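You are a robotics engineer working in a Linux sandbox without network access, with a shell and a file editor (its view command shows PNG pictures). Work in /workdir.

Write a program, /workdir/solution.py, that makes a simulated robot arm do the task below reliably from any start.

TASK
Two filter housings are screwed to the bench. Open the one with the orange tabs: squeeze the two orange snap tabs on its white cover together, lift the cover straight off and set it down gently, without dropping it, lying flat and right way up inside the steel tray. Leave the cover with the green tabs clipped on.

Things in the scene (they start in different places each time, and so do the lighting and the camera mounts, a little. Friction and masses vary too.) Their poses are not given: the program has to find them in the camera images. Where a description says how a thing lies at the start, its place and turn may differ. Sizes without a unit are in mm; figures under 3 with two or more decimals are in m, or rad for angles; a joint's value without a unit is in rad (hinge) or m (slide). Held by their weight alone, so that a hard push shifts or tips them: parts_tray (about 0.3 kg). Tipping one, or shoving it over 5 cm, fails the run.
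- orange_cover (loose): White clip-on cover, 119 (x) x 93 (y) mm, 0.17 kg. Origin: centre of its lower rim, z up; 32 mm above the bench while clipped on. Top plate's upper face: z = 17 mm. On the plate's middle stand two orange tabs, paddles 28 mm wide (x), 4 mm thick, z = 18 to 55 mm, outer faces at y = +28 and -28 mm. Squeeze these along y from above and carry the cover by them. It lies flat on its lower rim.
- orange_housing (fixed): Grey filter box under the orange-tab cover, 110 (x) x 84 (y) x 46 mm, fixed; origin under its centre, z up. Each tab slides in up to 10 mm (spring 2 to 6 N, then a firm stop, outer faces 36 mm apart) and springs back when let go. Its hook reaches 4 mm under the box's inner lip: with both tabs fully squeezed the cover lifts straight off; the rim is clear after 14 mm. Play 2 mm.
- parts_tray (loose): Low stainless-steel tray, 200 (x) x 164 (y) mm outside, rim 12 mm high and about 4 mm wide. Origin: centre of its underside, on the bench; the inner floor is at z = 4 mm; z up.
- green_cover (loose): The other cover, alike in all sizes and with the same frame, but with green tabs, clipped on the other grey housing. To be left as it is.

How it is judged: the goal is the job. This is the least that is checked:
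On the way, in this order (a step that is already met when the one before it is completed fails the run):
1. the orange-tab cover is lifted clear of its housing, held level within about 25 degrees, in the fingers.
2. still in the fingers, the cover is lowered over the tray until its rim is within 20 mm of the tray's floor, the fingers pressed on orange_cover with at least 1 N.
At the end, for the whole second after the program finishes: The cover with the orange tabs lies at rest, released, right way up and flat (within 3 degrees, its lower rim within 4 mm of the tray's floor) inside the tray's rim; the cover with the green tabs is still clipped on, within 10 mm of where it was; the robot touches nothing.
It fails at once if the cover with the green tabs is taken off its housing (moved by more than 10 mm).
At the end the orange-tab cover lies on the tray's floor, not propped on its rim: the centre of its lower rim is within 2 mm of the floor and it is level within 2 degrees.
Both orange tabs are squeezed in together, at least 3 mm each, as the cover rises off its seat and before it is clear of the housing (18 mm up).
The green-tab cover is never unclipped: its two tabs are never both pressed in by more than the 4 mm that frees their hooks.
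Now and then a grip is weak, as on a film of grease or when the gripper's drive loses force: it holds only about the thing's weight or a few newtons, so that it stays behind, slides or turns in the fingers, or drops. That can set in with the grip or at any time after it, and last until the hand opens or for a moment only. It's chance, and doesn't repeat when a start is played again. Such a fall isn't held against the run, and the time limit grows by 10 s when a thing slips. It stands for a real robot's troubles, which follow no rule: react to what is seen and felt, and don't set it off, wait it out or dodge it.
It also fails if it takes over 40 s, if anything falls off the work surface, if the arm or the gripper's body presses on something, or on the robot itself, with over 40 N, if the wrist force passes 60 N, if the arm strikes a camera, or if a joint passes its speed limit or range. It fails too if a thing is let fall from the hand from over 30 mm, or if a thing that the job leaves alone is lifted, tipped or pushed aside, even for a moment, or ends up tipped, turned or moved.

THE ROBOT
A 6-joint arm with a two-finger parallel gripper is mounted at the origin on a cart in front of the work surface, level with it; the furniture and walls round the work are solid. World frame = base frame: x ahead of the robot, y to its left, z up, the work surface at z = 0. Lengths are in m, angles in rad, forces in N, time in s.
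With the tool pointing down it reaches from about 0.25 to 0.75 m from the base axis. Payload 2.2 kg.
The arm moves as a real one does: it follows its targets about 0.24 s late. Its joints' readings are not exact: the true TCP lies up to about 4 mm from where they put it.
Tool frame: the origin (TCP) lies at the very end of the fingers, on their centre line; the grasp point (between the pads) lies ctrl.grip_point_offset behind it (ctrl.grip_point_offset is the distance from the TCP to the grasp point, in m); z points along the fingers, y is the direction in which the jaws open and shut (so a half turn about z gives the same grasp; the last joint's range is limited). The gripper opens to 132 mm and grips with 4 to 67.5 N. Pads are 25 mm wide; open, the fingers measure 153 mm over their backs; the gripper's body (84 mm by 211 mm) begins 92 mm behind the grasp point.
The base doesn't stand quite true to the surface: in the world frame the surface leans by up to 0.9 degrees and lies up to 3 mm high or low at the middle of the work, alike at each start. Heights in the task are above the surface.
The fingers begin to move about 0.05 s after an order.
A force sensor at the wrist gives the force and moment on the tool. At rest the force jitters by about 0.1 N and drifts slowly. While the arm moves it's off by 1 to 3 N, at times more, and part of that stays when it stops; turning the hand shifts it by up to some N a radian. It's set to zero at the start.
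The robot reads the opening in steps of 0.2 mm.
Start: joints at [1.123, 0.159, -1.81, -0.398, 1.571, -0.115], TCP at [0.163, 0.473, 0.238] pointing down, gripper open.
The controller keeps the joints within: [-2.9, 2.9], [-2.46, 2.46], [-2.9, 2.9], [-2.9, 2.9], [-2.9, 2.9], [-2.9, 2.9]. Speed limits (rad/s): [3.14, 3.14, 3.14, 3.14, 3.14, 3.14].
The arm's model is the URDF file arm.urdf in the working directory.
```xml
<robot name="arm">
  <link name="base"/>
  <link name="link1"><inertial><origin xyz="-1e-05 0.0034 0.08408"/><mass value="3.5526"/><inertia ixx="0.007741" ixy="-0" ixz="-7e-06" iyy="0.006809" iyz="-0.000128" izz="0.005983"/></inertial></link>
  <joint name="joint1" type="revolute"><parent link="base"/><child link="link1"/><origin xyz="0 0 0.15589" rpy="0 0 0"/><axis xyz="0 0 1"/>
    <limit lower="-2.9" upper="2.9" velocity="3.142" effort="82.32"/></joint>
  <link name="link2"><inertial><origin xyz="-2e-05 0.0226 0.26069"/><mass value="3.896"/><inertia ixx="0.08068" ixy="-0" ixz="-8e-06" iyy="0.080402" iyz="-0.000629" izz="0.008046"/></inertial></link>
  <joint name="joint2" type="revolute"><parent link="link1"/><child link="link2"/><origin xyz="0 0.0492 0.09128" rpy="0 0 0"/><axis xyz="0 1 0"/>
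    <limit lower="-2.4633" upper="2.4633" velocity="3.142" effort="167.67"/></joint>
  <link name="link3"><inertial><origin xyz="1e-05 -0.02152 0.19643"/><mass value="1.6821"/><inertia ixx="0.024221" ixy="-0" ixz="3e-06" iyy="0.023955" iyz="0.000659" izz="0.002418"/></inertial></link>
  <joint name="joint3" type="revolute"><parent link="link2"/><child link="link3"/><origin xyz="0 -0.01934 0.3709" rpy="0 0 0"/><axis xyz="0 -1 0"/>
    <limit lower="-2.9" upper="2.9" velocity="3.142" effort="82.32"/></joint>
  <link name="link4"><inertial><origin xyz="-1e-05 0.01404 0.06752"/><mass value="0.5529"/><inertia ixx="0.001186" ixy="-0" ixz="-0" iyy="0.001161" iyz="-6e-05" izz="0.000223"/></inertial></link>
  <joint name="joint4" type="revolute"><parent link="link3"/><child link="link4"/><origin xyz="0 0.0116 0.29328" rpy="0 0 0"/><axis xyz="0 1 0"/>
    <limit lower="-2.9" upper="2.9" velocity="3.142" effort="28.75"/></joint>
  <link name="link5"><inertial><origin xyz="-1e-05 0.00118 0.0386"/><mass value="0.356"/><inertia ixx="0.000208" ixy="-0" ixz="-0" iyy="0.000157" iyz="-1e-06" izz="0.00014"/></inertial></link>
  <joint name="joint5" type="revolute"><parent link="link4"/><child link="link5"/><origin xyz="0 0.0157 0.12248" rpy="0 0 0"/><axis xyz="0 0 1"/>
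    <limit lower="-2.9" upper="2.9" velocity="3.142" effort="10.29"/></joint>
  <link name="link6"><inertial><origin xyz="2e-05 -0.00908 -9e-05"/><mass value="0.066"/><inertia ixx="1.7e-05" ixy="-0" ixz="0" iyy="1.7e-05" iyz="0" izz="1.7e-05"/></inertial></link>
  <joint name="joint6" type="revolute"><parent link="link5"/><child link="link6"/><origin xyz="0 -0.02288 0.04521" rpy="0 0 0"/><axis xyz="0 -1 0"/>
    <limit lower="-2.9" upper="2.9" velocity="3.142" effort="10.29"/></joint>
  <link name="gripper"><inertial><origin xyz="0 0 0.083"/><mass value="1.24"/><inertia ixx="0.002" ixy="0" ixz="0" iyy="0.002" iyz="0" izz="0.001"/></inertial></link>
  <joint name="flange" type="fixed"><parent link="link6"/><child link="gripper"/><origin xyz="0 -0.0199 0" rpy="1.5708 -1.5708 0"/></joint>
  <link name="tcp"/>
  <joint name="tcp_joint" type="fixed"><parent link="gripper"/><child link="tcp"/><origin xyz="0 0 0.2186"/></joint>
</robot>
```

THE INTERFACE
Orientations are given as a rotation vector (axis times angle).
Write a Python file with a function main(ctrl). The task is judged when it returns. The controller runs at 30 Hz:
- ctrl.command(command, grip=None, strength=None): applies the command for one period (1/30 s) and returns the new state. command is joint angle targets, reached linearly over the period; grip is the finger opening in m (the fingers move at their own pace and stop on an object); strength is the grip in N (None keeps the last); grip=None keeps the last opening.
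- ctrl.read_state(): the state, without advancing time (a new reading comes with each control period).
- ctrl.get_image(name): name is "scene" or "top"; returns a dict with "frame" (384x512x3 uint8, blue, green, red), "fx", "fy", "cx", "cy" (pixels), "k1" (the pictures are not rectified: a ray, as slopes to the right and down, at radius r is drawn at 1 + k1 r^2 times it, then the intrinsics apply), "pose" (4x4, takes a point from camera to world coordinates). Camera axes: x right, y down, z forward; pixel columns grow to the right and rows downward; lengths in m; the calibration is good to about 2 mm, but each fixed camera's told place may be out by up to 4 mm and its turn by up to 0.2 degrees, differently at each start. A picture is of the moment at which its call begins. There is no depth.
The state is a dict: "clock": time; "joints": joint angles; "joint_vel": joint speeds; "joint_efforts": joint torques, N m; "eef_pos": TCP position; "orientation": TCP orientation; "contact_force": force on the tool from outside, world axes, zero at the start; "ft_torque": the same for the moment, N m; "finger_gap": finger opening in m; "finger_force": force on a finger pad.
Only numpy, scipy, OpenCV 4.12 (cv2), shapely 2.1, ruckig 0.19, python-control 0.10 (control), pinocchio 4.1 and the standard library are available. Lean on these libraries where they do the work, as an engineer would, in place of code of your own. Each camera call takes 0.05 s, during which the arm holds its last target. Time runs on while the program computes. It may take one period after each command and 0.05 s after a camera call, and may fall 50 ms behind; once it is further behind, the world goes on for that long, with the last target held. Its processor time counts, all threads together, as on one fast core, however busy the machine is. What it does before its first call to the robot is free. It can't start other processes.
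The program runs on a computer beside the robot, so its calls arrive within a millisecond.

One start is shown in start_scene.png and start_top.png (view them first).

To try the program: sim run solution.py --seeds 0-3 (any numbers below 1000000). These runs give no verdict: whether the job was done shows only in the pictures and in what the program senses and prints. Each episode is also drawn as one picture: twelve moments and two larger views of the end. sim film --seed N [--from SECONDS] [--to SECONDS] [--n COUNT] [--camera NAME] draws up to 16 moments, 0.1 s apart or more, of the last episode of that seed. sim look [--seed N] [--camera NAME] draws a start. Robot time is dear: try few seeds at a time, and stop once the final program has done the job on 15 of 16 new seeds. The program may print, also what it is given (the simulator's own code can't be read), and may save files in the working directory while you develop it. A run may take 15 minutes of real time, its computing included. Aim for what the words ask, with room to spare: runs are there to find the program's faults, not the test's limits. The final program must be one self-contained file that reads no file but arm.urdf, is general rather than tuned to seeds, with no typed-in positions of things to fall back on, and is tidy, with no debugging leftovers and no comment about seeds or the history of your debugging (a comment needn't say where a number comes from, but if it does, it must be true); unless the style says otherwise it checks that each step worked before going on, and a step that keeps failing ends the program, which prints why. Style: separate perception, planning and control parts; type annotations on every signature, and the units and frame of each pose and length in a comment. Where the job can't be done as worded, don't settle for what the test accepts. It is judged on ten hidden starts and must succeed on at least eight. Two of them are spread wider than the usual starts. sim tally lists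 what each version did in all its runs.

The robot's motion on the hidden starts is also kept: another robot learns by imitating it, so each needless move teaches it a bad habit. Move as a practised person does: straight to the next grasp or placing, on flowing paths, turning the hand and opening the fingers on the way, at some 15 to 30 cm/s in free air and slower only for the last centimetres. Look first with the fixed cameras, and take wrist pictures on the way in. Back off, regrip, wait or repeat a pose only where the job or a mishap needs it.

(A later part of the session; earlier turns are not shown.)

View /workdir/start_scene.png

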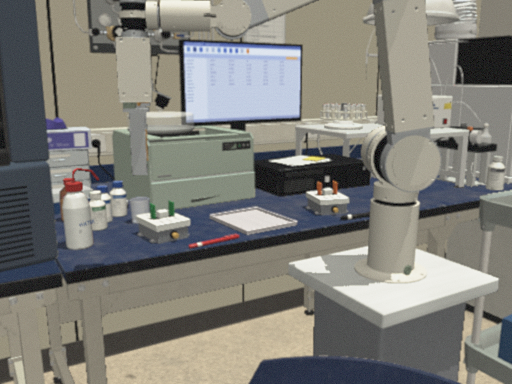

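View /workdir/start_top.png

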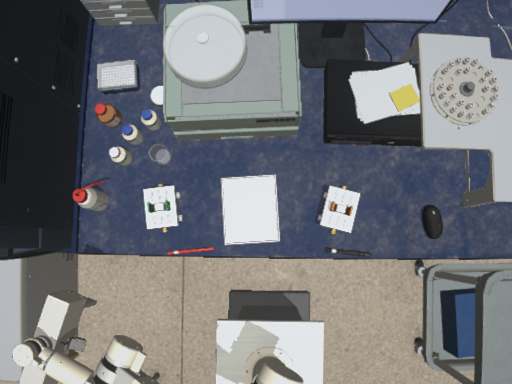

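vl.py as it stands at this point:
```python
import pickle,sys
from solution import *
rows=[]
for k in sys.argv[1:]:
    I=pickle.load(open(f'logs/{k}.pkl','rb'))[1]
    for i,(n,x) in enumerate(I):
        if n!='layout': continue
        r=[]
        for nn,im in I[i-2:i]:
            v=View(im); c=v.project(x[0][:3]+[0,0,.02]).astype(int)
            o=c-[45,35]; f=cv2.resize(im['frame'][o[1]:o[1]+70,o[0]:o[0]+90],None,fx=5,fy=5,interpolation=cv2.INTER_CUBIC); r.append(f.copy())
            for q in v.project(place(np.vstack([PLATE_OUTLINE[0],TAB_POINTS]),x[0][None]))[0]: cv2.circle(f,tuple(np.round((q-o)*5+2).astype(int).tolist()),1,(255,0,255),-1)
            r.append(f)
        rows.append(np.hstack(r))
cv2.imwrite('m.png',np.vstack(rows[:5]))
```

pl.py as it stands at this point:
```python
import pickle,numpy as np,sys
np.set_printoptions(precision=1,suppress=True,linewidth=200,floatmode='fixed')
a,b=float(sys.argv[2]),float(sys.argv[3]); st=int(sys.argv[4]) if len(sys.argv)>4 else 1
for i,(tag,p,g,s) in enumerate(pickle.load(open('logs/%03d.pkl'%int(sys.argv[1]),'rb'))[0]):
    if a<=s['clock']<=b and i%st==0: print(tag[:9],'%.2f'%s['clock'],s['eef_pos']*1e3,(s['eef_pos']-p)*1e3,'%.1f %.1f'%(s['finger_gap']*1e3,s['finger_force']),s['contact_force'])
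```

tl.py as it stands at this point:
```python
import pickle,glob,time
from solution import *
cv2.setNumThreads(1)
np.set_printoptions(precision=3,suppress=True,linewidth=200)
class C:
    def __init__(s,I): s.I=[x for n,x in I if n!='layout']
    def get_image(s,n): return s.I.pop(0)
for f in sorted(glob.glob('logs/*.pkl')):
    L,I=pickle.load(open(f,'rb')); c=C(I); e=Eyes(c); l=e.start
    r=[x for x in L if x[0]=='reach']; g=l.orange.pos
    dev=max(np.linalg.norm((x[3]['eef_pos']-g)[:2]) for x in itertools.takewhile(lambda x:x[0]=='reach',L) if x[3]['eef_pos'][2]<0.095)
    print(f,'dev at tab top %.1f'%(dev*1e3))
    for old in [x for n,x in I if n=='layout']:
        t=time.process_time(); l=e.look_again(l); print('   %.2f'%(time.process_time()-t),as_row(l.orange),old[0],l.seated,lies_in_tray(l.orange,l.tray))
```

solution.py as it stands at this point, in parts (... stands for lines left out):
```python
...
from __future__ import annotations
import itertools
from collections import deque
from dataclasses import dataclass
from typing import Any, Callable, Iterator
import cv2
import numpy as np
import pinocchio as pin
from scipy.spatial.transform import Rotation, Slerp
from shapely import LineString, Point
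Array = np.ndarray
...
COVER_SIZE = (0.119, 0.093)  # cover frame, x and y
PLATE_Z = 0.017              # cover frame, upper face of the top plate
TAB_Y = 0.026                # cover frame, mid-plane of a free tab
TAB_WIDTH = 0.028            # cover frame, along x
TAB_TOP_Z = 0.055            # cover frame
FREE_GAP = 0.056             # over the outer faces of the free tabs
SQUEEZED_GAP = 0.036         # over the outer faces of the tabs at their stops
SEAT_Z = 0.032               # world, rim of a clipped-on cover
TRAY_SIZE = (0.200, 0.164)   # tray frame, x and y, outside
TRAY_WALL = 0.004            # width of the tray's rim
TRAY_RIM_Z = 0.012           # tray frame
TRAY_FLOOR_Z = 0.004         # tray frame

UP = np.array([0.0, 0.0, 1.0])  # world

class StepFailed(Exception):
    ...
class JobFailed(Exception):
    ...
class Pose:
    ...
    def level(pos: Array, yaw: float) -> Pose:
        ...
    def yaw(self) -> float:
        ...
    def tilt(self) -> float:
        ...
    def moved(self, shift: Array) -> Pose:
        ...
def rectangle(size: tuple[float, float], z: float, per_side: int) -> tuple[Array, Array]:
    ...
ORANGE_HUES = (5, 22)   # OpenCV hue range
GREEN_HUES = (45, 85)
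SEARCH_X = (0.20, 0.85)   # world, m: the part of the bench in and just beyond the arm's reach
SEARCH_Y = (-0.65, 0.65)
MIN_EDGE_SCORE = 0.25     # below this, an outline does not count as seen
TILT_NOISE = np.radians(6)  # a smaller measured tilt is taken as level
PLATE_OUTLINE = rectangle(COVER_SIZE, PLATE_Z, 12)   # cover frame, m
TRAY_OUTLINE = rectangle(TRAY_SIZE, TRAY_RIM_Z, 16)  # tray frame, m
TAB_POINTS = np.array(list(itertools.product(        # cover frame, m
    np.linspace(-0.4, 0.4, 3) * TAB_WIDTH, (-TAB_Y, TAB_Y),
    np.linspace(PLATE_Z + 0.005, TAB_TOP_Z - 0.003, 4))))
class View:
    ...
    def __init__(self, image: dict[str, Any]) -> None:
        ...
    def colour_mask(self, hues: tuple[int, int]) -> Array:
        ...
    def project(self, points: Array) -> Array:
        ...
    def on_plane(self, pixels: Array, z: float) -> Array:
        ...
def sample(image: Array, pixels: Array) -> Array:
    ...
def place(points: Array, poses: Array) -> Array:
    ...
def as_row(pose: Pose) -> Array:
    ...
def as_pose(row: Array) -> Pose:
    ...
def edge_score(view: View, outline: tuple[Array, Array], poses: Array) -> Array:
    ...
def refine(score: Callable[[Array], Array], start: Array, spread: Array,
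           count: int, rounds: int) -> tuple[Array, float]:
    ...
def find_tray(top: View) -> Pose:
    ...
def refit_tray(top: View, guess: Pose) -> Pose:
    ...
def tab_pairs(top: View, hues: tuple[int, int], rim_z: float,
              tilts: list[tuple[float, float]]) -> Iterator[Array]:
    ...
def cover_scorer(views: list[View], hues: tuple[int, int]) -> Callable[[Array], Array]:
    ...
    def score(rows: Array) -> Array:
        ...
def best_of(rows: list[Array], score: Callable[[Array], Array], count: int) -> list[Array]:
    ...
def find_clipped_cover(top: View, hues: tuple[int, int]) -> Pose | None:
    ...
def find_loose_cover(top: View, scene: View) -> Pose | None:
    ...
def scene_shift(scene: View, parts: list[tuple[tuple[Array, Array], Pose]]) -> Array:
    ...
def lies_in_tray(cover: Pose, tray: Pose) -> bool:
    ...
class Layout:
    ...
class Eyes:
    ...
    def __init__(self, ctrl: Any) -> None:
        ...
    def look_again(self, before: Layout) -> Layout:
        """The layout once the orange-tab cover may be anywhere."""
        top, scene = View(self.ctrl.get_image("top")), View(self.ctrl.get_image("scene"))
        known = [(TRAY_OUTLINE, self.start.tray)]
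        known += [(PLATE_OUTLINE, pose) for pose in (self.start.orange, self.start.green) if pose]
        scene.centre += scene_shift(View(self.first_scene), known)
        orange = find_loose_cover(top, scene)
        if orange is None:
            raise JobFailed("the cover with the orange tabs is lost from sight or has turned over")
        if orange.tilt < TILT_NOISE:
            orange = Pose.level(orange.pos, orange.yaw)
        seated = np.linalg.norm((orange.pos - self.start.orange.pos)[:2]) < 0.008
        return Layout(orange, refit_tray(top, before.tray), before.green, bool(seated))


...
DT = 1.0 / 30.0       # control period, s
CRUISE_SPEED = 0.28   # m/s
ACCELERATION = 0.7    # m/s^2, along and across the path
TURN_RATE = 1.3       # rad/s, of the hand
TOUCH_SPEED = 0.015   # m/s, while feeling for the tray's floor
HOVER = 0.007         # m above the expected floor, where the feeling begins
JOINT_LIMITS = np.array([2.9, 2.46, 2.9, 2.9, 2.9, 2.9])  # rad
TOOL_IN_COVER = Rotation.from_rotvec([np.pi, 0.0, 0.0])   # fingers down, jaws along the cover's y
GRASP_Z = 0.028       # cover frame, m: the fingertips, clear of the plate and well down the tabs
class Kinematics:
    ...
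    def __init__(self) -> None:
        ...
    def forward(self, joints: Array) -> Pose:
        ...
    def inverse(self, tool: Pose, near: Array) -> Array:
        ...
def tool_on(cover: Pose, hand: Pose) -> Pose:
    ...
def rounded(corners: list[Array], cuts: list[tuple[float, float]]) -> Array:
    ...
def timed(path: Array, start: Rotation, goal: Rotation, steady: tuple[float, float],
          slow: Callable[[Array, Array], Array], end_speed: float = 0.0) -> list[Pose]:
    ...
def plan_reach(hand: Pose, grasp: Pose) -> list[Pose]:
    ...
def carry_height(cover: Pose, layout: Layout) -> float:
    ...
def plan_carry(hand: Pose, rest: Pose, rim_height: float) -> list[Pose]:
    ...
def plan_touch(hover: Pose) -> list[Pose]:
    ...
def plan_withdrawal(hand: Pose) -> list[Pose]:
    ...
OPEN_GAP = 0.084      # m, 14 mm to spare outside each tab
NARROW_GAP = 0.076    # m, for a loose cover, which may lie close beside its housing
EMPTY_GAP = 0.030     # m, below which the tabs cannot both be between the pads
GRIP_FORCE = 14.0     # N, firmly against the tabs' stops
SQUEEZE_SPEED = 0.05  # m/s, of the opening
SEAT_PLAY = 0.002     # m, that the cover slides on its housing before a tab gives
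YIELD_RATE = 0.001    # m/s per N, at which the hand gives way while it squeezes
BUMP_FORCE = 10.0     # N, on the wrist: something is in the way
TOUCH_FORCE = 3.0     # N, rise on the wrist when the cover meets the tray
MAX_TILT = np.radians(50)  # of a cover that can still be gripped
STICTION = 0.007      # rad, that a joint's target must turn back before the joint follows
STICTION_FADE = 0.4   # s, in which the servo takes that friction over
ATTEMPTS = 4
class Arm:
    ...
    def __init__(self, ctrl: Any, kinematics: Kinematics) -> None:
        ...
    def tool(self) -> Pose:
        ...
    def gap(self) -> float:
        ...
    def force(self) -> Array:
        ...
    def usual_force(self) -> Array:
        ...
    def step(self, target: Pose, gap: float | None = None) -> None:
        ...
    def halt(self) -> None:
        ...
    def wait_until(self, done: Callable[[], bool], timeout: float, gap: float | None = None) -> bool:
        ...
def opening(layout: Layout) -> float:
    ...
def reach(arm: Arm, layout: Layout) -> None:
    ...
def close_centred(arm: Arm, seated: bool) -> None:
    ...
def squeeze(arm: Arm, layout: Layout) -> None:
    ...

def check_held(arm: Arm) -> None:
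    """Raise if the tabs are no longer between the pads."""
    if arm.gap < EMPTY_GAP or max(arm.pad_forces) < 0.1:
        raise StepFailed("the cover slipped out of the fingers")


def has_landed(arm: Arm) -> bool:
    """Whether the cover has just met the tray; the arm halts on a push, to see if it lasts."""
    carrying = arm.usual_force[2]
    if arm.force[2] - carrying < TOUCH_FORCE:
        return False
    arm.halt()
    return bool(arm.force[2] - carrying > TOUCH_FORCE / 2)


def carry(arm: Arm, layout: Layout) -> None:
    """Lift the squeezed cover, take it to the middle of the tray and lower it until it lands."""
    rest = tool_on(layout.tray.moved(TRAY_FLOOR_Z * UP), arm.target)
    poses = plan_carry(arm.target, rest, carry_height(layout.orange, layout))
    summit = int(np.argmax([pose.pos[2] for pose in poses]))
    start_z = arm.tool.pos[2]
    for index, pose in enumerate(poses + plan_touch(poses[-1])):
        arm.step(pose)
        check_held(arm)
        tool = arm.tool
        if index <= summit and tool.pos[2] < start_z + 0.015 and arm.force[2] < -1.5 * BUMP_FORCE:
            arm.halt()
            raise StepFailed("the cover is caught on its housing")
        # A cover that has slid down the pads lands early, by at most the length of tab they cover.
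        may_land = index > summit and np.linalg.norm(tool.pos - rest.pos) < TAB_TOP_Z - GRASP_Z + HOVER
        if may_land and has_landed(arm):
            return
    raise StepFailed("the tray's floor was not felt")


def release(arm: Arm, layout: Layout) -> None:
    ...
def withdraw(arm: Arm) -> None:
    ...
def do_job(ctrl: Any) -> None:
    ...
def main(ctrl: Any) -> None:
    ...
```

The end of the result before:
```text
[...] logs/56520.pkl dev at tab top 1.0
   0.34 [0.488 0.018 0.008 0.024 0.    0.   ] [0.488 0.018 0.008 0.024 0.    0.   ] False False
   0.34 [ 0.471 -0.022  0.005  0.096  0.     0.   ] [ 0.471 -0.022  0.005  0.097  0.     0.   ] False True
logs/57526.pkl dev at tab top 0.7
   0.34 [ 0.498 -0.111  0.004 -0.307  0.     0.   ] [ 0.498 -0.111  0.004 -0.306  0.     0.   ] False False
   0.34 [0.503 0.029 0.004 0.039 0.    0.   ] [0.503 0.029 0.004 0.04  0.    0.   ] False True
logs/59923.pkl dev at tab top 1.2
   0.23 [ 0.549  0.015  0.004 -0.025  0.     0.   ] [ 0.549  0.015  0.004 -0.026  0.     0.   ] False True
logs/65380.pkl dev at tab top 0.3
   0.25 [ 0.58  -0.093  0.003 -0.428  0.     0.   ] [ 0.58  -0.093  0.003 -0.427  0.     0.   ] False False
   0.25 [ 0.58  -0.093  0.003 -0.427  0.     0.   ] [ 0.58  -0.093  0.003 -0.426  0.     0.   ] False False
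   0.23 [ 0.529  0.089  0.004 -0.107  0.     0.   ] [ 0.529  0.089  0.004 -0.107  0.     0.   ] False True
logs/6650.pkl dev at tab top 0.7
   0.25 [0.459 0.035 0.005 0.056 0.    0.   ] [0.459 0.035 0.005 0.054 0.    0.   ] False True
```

```bash
cd /workdir; python - <<'E'
s=open('solution.py').read()
def between(a,b,new):
    global s
    i=s.index(a); j=s.index(b,i); s=s[:i]+new+s[j:]
def rep(a,b):
    global s
    assert s.count(a)==1,a; s=s.replace(a,b)
between('def has_landed(','def carry(','''def has_landed(arm: Arm, height: float) -> bool:
    """Whether the cover has just met the tray, at height (m) above where it should do so.

    The arm halts on a push to see if it lasts. Higher up the arm moves faster, the sensor is
    noisier and a mistake would drop the cover, so a clearer push is needed.
    """
    needed = TOUCH_FORCE if height < HOVER else 2 * TOUCH_FORCE
    carrying = arm.usual_force[2]
    if arm.force[2] - carrying < needed:
        return False
    arm.halt()
    return bool(arm.force[2] - carrying > needed / 2)


''')
rep('has_landed(arm):','has_landed(arm, tool.pos[2] - rest.pos[2]):')
between('        if orange.tilt < TILT_NOISE','        return Layout(orange, refit','''        seated = bool(np.linalg.norm((orange.pos - self.start.orange.pos)[:2]) < 0.008)
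        if seated:  # clipped on again, or resting on its hooks a little higher
            z = np.clip(orange.pos[2], SEAT_Z, SEAT_Z + CLEAR_LIFT)
            orange = Pose.level(np.array([*orange.pos[:2], z]), orange.yaw)
        elif orange.tilt < TILT_NOISE:
            orange = Pose.level(orange.pos, orange.yaw)
''')
rep('before.green, bool(seated))','before.green, seated)')
rep('TRAY_SIZE = (','CLEAR_LIFT = 0.014           # above its seat, where the rim is clear of the housing\nTRAY_SIZE = (')
rep('start_z + 0.015 and','start_z + CLEAR_LIFT and')
open('solution.py','w').write(s)
E
python - <<'E'
import pickle,glob,numpy as np
for f in sorted(glob.glob('logs/*.pkl')):
    L=pickle.load(open(f,'rb'))[0]; F=np.array([l[3]['contact_force'] for l in L]); 
    d=[F[i,2]-np.median(F[i-8:i+1,2]) for i in range(9,len(L)-6) if L[i][0]=='carry' and L[i+5][0]=='carry' and L[i][3]['eef_pos'][2]<0.07 and L[i][3]['eef_pos'][2]<L[i-1][3]['eef_pos'][2]-2e-4]
    r=[np.linalg.norm(F[i]-np.median(F[i-8:i+1],0)) for i in range(9,len(L)) if L[i][0]=='reach']
    print(f,np.round(max(d or [0]),1),np.round(max(r),1),[round(l[3]['eef_pos'][2]*1e3,1) for l in L if l[0]=='halt'])
E
mk(){ cat solution.py harness.txt fault.txt > dev.py; echo "DROPS=$1" >> dev.py; }
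mk "[0.005]"; sim run dev.py --seeds 11-13
cat solution.py harness.txt > dev.py; cat >> dev.py <<'E'
def FAULT(s,tag,grip,strength):
    if tag.startswith('release'): s.faulted=True
    return grip,(strength if s.faulted or tag=='reach' else 4.0)
_pr=plan_reach
def plan_reach(h,g): return _pr(h,g.moved(0.017*UP))
E
sim run dev.py --seeds 14
```

```text
logs/000.pkl 0.6 2.5 [np.float64(30.8)]
logs/14181.pkl 0.7 2.0 [np.float64(33.9)]
logs/23473.pkl 0.7 2.2 [np.float64(30.8)]
logs/29252.pkl 0.8 2.0 [np.float64(31.4)]
logs/44873.pkl 0.4 2.2 [np.float64(31.4)]
logs/5116.pkl 0.7 2.4 [np.float64(32.9)]
logs/51412.pkl 0 11.0 [np.float64(73.6)]
logs/52970.pkl 0.4 2.0 [np.float64(33.1)]
logs/56520.pkl 0.4 2.1 [np.float64(36.0)]
logs/57526.pkl 2.4 2.6 [np.float64(29.7)]
logs/59923.pkl 0.6 2.2 [np.float64(32.7)]
logs/65380.pkl 0.6 19.4 [np.float64(43.2), np.float64(35.0)]
logs/6650.pkl 0.7 2.2 [np.float64(31.5)]
seed 11: ran (18.27 s, 0.74 s of it while the program computed)
  peaks (forces smoothed over 0.04 s; joint_speed as a share of its limit): {'wrist_N': 29.61, 'joint_speed': 0.53}
  printed:
    FAULT drop at 0.005 [0.47  0.264 0.106]
    Mishap: the cover slipped out of the fingers.
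    look: cover [ 0.5    0.18   0.018 -1.307  0.264  0.163] tray [ 0.53  -0.04   0.095]
    Mishap: the fingers met something on the way to the tabs.
    look: cover [ 0.503  0.183  0.017 -1.374  0.273  0.14 ] tray [ 0.531 -0.04   0.095]
    Mishap: the fingers met something on the way to the tabs.
    look: cover [ 0.504  0.184  0.017 -1.378  0.26   0.123] tray [ 0.53  -0.04   0.095]
    Mishap: the fingers met something on the way to the tabs.
    look: cover [ 0.505  0.183  0.017 -1.375  0.273  0.144] tray [ 0.53  -0.04   0.095]
    Stopped: the cover was not set down in the tray in 4 attempts.
    log 42123 reach@0.2 F2 | close_centred@2.5 F7 | squeeze.w@3.8 F2 | carry@3.9 F3 | release.w@5.0 F1 | withdraw@5.0 F2 | withdraw.w@6.4 F1 | reach@6.8 F23 | halt@8.3 F29 | release.w@8.4 F33 | withdraw@8.4 F31 | withdraw.w@9.8 F2 | reach@10.2 F22 | halt@11.7 F26 | release.w@11.8 F29 | withdraw@11.8 F29 | withdraw.w@13.2 F2 | reach@13.7 F18 | halt@15.1 F22 | release.w@15.2 F1 | withdraw@15.2 F4 | withdraw.w@16.6 F1
seed 12: ran (17.46 s, 0.29 s of it while the program computed)
  peaks (forces smoothed over 0.04 s; joint_speed as a share of its limit): {'wrist_N': 9.14, 'joint_speed': 0.28}
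  printed:
    FAULT drop at 0.005 [ 0.579 -0.198  0.109]
    Mishap: the cover slipped out of the fingers.
    look: cover [ 0.574 -0.115  0.027 -0.469 -0.035 -0.566] tray [ 0.525  0.087 -0.08 ]
    look: cover [ 0.532  0.089  0.004 -0.087  0.     0.   ] tray [ 0.525  0.086 -0.077]
    Done: the orange-tab cover lies in the tray.
    log 22787 reach@0.1 F2 | close_centred@4.0 F9 | squeeze.w@5.3 F11 | carry@5.3 F8 | release.w@6.4 F0 | withdraw@6.4 F2 | withdraw.w@7.8 F1 | reach@8.2 F3 | close_centred@10.2 F3 | squeeze.w@11.1 F7 | carry@11.1 F6 | halt@14.1 F3 | release.w@14.2 F3 | withdraw@14.4 F2 | withdraw.w@15.8 F2
seed 13: ran (16.83 s, 0.3 s of it while the program computed)
  peaks (forces smoothed over 0.04 s; joint_speed as a share of its limit): {'wrist_N': 5.08, 'joint_speed': 0.27}
  printed:
    FAULT drop at 0.005 [ 0.573 -0.192  0.108]
    Mishap: the cover slipped out of the fingers.
    look: cover [ 0.553 -0.103  0.003 -0.01   0.     0.   ] tray [0.497 0.072 0.092]
    look: cover [ 0.498  0.073  0.005 -3.052  0.     0.   ] tray [0.497 0.072 0.091]
    Done: the orange-tab cover lies in the tray.
    log 45817 reach@0.1 F3 | close_centred@3.9 F3 | squeeze.w@5.0 F4 | carry@5.0 F7 | release.w@6.1 F1 | withdraw@6.1 F3 | withdraw.w@7.5 F1 | reach@8.0 F2 | close_centred@9.7 F3 | squeeze.w@10.5 F5 | carry@10.6 F5 | halt@13.5 F2 | release.w@13.6 F2 | withdraw@13.8 F3 | withdraw.w@15.2 F1
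seed 11 drawn, picture: /workdir/pics/film_36_11.png
seed 12 drawn, picture: /workdir/pics/film_36_12.png
seed 13 drawn, picture: /workdir/pics/film_36_13.png
3 run
seed 14: ran (12.86 s, 0.16 s of it while the program computed)
  peaks (forces smoothed over 0.04 s; joint_speed as a share of its limit): {'wrist_N': 19.34, 'joint_speed': 0.31}
  printed:
    Mishap: a poor grip (45.6 mm, 4.0 N).
    look: cover [ 0.548  0.133  0.006 -3.006  0.     0.   ] tray [0.549 0.127 0.142]
    Done: the orange-tab cover lies in the tray.
    log 24803 reach@0.1 F2 | close_centred@4.1 F6 | squeeze.w@5.4 F2 | release.w@5.8 F2 | close_centred@6.0 F2 | squeeze.w@6.6 F2 | carry@6.7 F17 | halt@9.6 F17 | release.w@9.6 F22 | withdraw@9.8 F2 | withdraw.w@11.2 F1
seed 14 drawn, picture: /workdir/pics/film_37_14.png
1 run
```

```bash
cd /workdir; python vl.py 42123; python pl.py 42123 8.0 8.7;python pl.py 24803 9.3 9.9
```

View /workdir/m.png

```text
reach 8.02 [481.3 157.0 107.8] [-13.1  -5.7  32.9] 75.9 0.0 [0.3 0.2 0.2]
reach 8.05 [483.2 157.6 102.5] [-11.6  -6.2  31.5] 75.9 0.0 [-0.1 -0.9 -0.0]
reach 8.08 [484.7 158.1  97.1] [-10.4  -6.9  29.7] 75.9 0.0 [ 0.2 -0.3 -0.0]
reach 8.12 [486.1 158.3  91.9] [-9.3 -7.6 27.8] 75.9 0.0 [ 0.2 -0.7  0.0]
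reach 8.15 [487.4 158.5  87.0] [-8.2 -8.4 26.0] 75.9 0.0 [ 1.2  0.2 -0.5]
reach 8.18 [488.6 158.8  82.4] [-7.3 -8.9 24.1] 75.9 0.0 [ 0.5 -0.5 -0.3]
reach 8.22 [489.6 159.4  78.1] [-6.6 -9.1 22.4] 75.9 0.0 [ 0.2 -0.8  0.6]
reach 8.25 [490.4 160.1  74.0] [-6.0 -9.1 20.7] 75.9 0.0 [ 0.0 -0.6 -0.2]
reach 8.28 [491.0 160.9  70.2] [-5.6 -9.0 19.1] 75.9 1.3 [ 0.1 -2.2  0.9]
reach 8.32 [493.2 162.0  68.3] [-3.6 -8.5 19.2] 75.9 10.3 [-6.0 -6.6 21.7]
halt 8.35 [496.7 162.9  67.9] [ 3.6  0.9 -0.4] 75.9 12.6 [-4.8 -7.8 27.5]
release.w 8.38 [500.1 163.7  67.6] [ 7.0  1.7 -0.6] 75.9 14.4 [-3.1 -7.6 31.5]
withdraw 8.42 [502.3 164.1  67.6] [ 9.2  2.2 -1.3] 75.9 14.4 [-1.4 -6.0 30.5]
withdraw 8.45 [502.8 164.2  67.8] [ 9.8  2.6 -2.0] 75.9 12.3 [-2.5 -5.0 27.1]
withdraw 8.48 [502.7 164.1  67.9] [ 9.9  3.1 -3.7] 75.9 11.2 [-2.3 -5.0 23.5]
withdraw 8.52 [502.1 164.0  68.3] [ 9.5  3.8 -5.9] 75.9 9.4 [-1.5 -5.4 19.6]
withdraw 8.55 [501.0 163.9  68.7] [ 8.7  4.6 -8.9] 75.9 7.2 [-1.4 -5.0 15.2]
withdraw 8.58 [499.7 163.5  69.2] [  7.8   5.5 -12.4] 75.9 3.7 [-1.5 -1.8  8.1]
withdraw 8.62 [498.3 163.0  69.6] [  6.8   6.4 -16.6] 75.9 0.0 [ 0.1 -0.3  0.5]
withdraw 8.65 [496.9 162.3  70.4] [  5.9   7.2 -21.1] 75.9 0.0 [ 0.4  0.1 -0.3]
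withdraw 8.68 [495.8 161.5  71.9] [  5.3   8.2 -25.7] 75.9 0.0 [ 0.4  0.1 -0.9]
carry 9.30 [550.6 126.2  63.8] [ 1.7 -1.1 18.6] 34.2 14.0 [-0.5  0.8 -1.7]
carry 9.33 [550.3 126.4  60.6] [ 1.4 -0.9 16.6] 34.2 14.0 [-0.0  0.3 -1.7]
carry 9.37 [550.0 126.5  57.6] [ 1.1 -0.8 14.6] 34.2 14.0 [-0.0  0.4 -2.7]
carry 9.40 [549.6 126.6  54.9] [ 0.8 -0.7 12.8] 34.2 14.0 [-0.4  0.0 -2.3]
carry 9.43 [549.4 126.7  52.4] [ 0.5 -0.6 11.1] 34.2 14.0 [ 0.1  0.0 -2.1]
carry 9.47 [549.2 126.8  50.3] [ 0.3 -0.5  9.7] 34.2 14.0 [ 0.3  0.5 -1.7]
carry 9.50 [549.1 126.9  48.5] [ 0.2 -0.4  8.6] 34.4 14.7 [-2.6  1.1  3.2]
carry 9.53 [550.4 127.2  48.3] [ 1.5 -0.2  8.9] 34.8 14.0 [-2.6  0.5 17.1]
halt 9.57 [551.6 127.4  48.2] [ 1.2  0.2 -0.1] 34.8 14.1 [-3.5  0.1 16.7]
release.w 9.60 [552.3 127.5  48.1] [ 1.9  0.3 -0.2] 35.0 14.1 [-5.4 -0.3 21.0]
release.w 9.63 [552.6 127.6  47.8] [ 2.2  0.4 -0.5] 36.1 5.7 [-0.6  0.6 10.9]
release.w 9.67 [552.6 127.5  47.7] [ 2.2  0.4 -0.6] 41.2 4.6 [0.9 0.3 6.5]
release.w 9.70 [552.5 127.6  47.7] [ 2.1  0.4 -0.6] 48.5 3.1 [1.1 0.5 5.3]
release.w 9.73 [552.4 127.5  47.5] [ 2.0  0.4 -0.8] 56.7 0.3 [0.6 0.5 1.8]
release.w 9.77 [552.2 127.5  47.3] [ 1.7  0.3 -1.0] 65.7 0.0 [-0.6  0.5 -0.4]
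withdraw 9.80 [551.9 127.5  47.2] [ 1.5  0.3 -1.8] 74.3 0.0 [-0.1  0.5 -0.0]
withdraw 9.83 [551.5 127.4  46.9] [ 1.1  0.2 -3.0] 79.2 0.0 [ 0.1  0.1 -0.2]
withdraw 9.87 [550.9 127.4  46.5] [ 0.6  0.2 -5.3] 81.6 0.0 [-0.2  0.4 -0.4]
withdraw 9.90 [550.3 127.3  46.1] [-0.1  0.1 -8.4] 82.9 0.0 [-0.4  0.3 -0.6]
```

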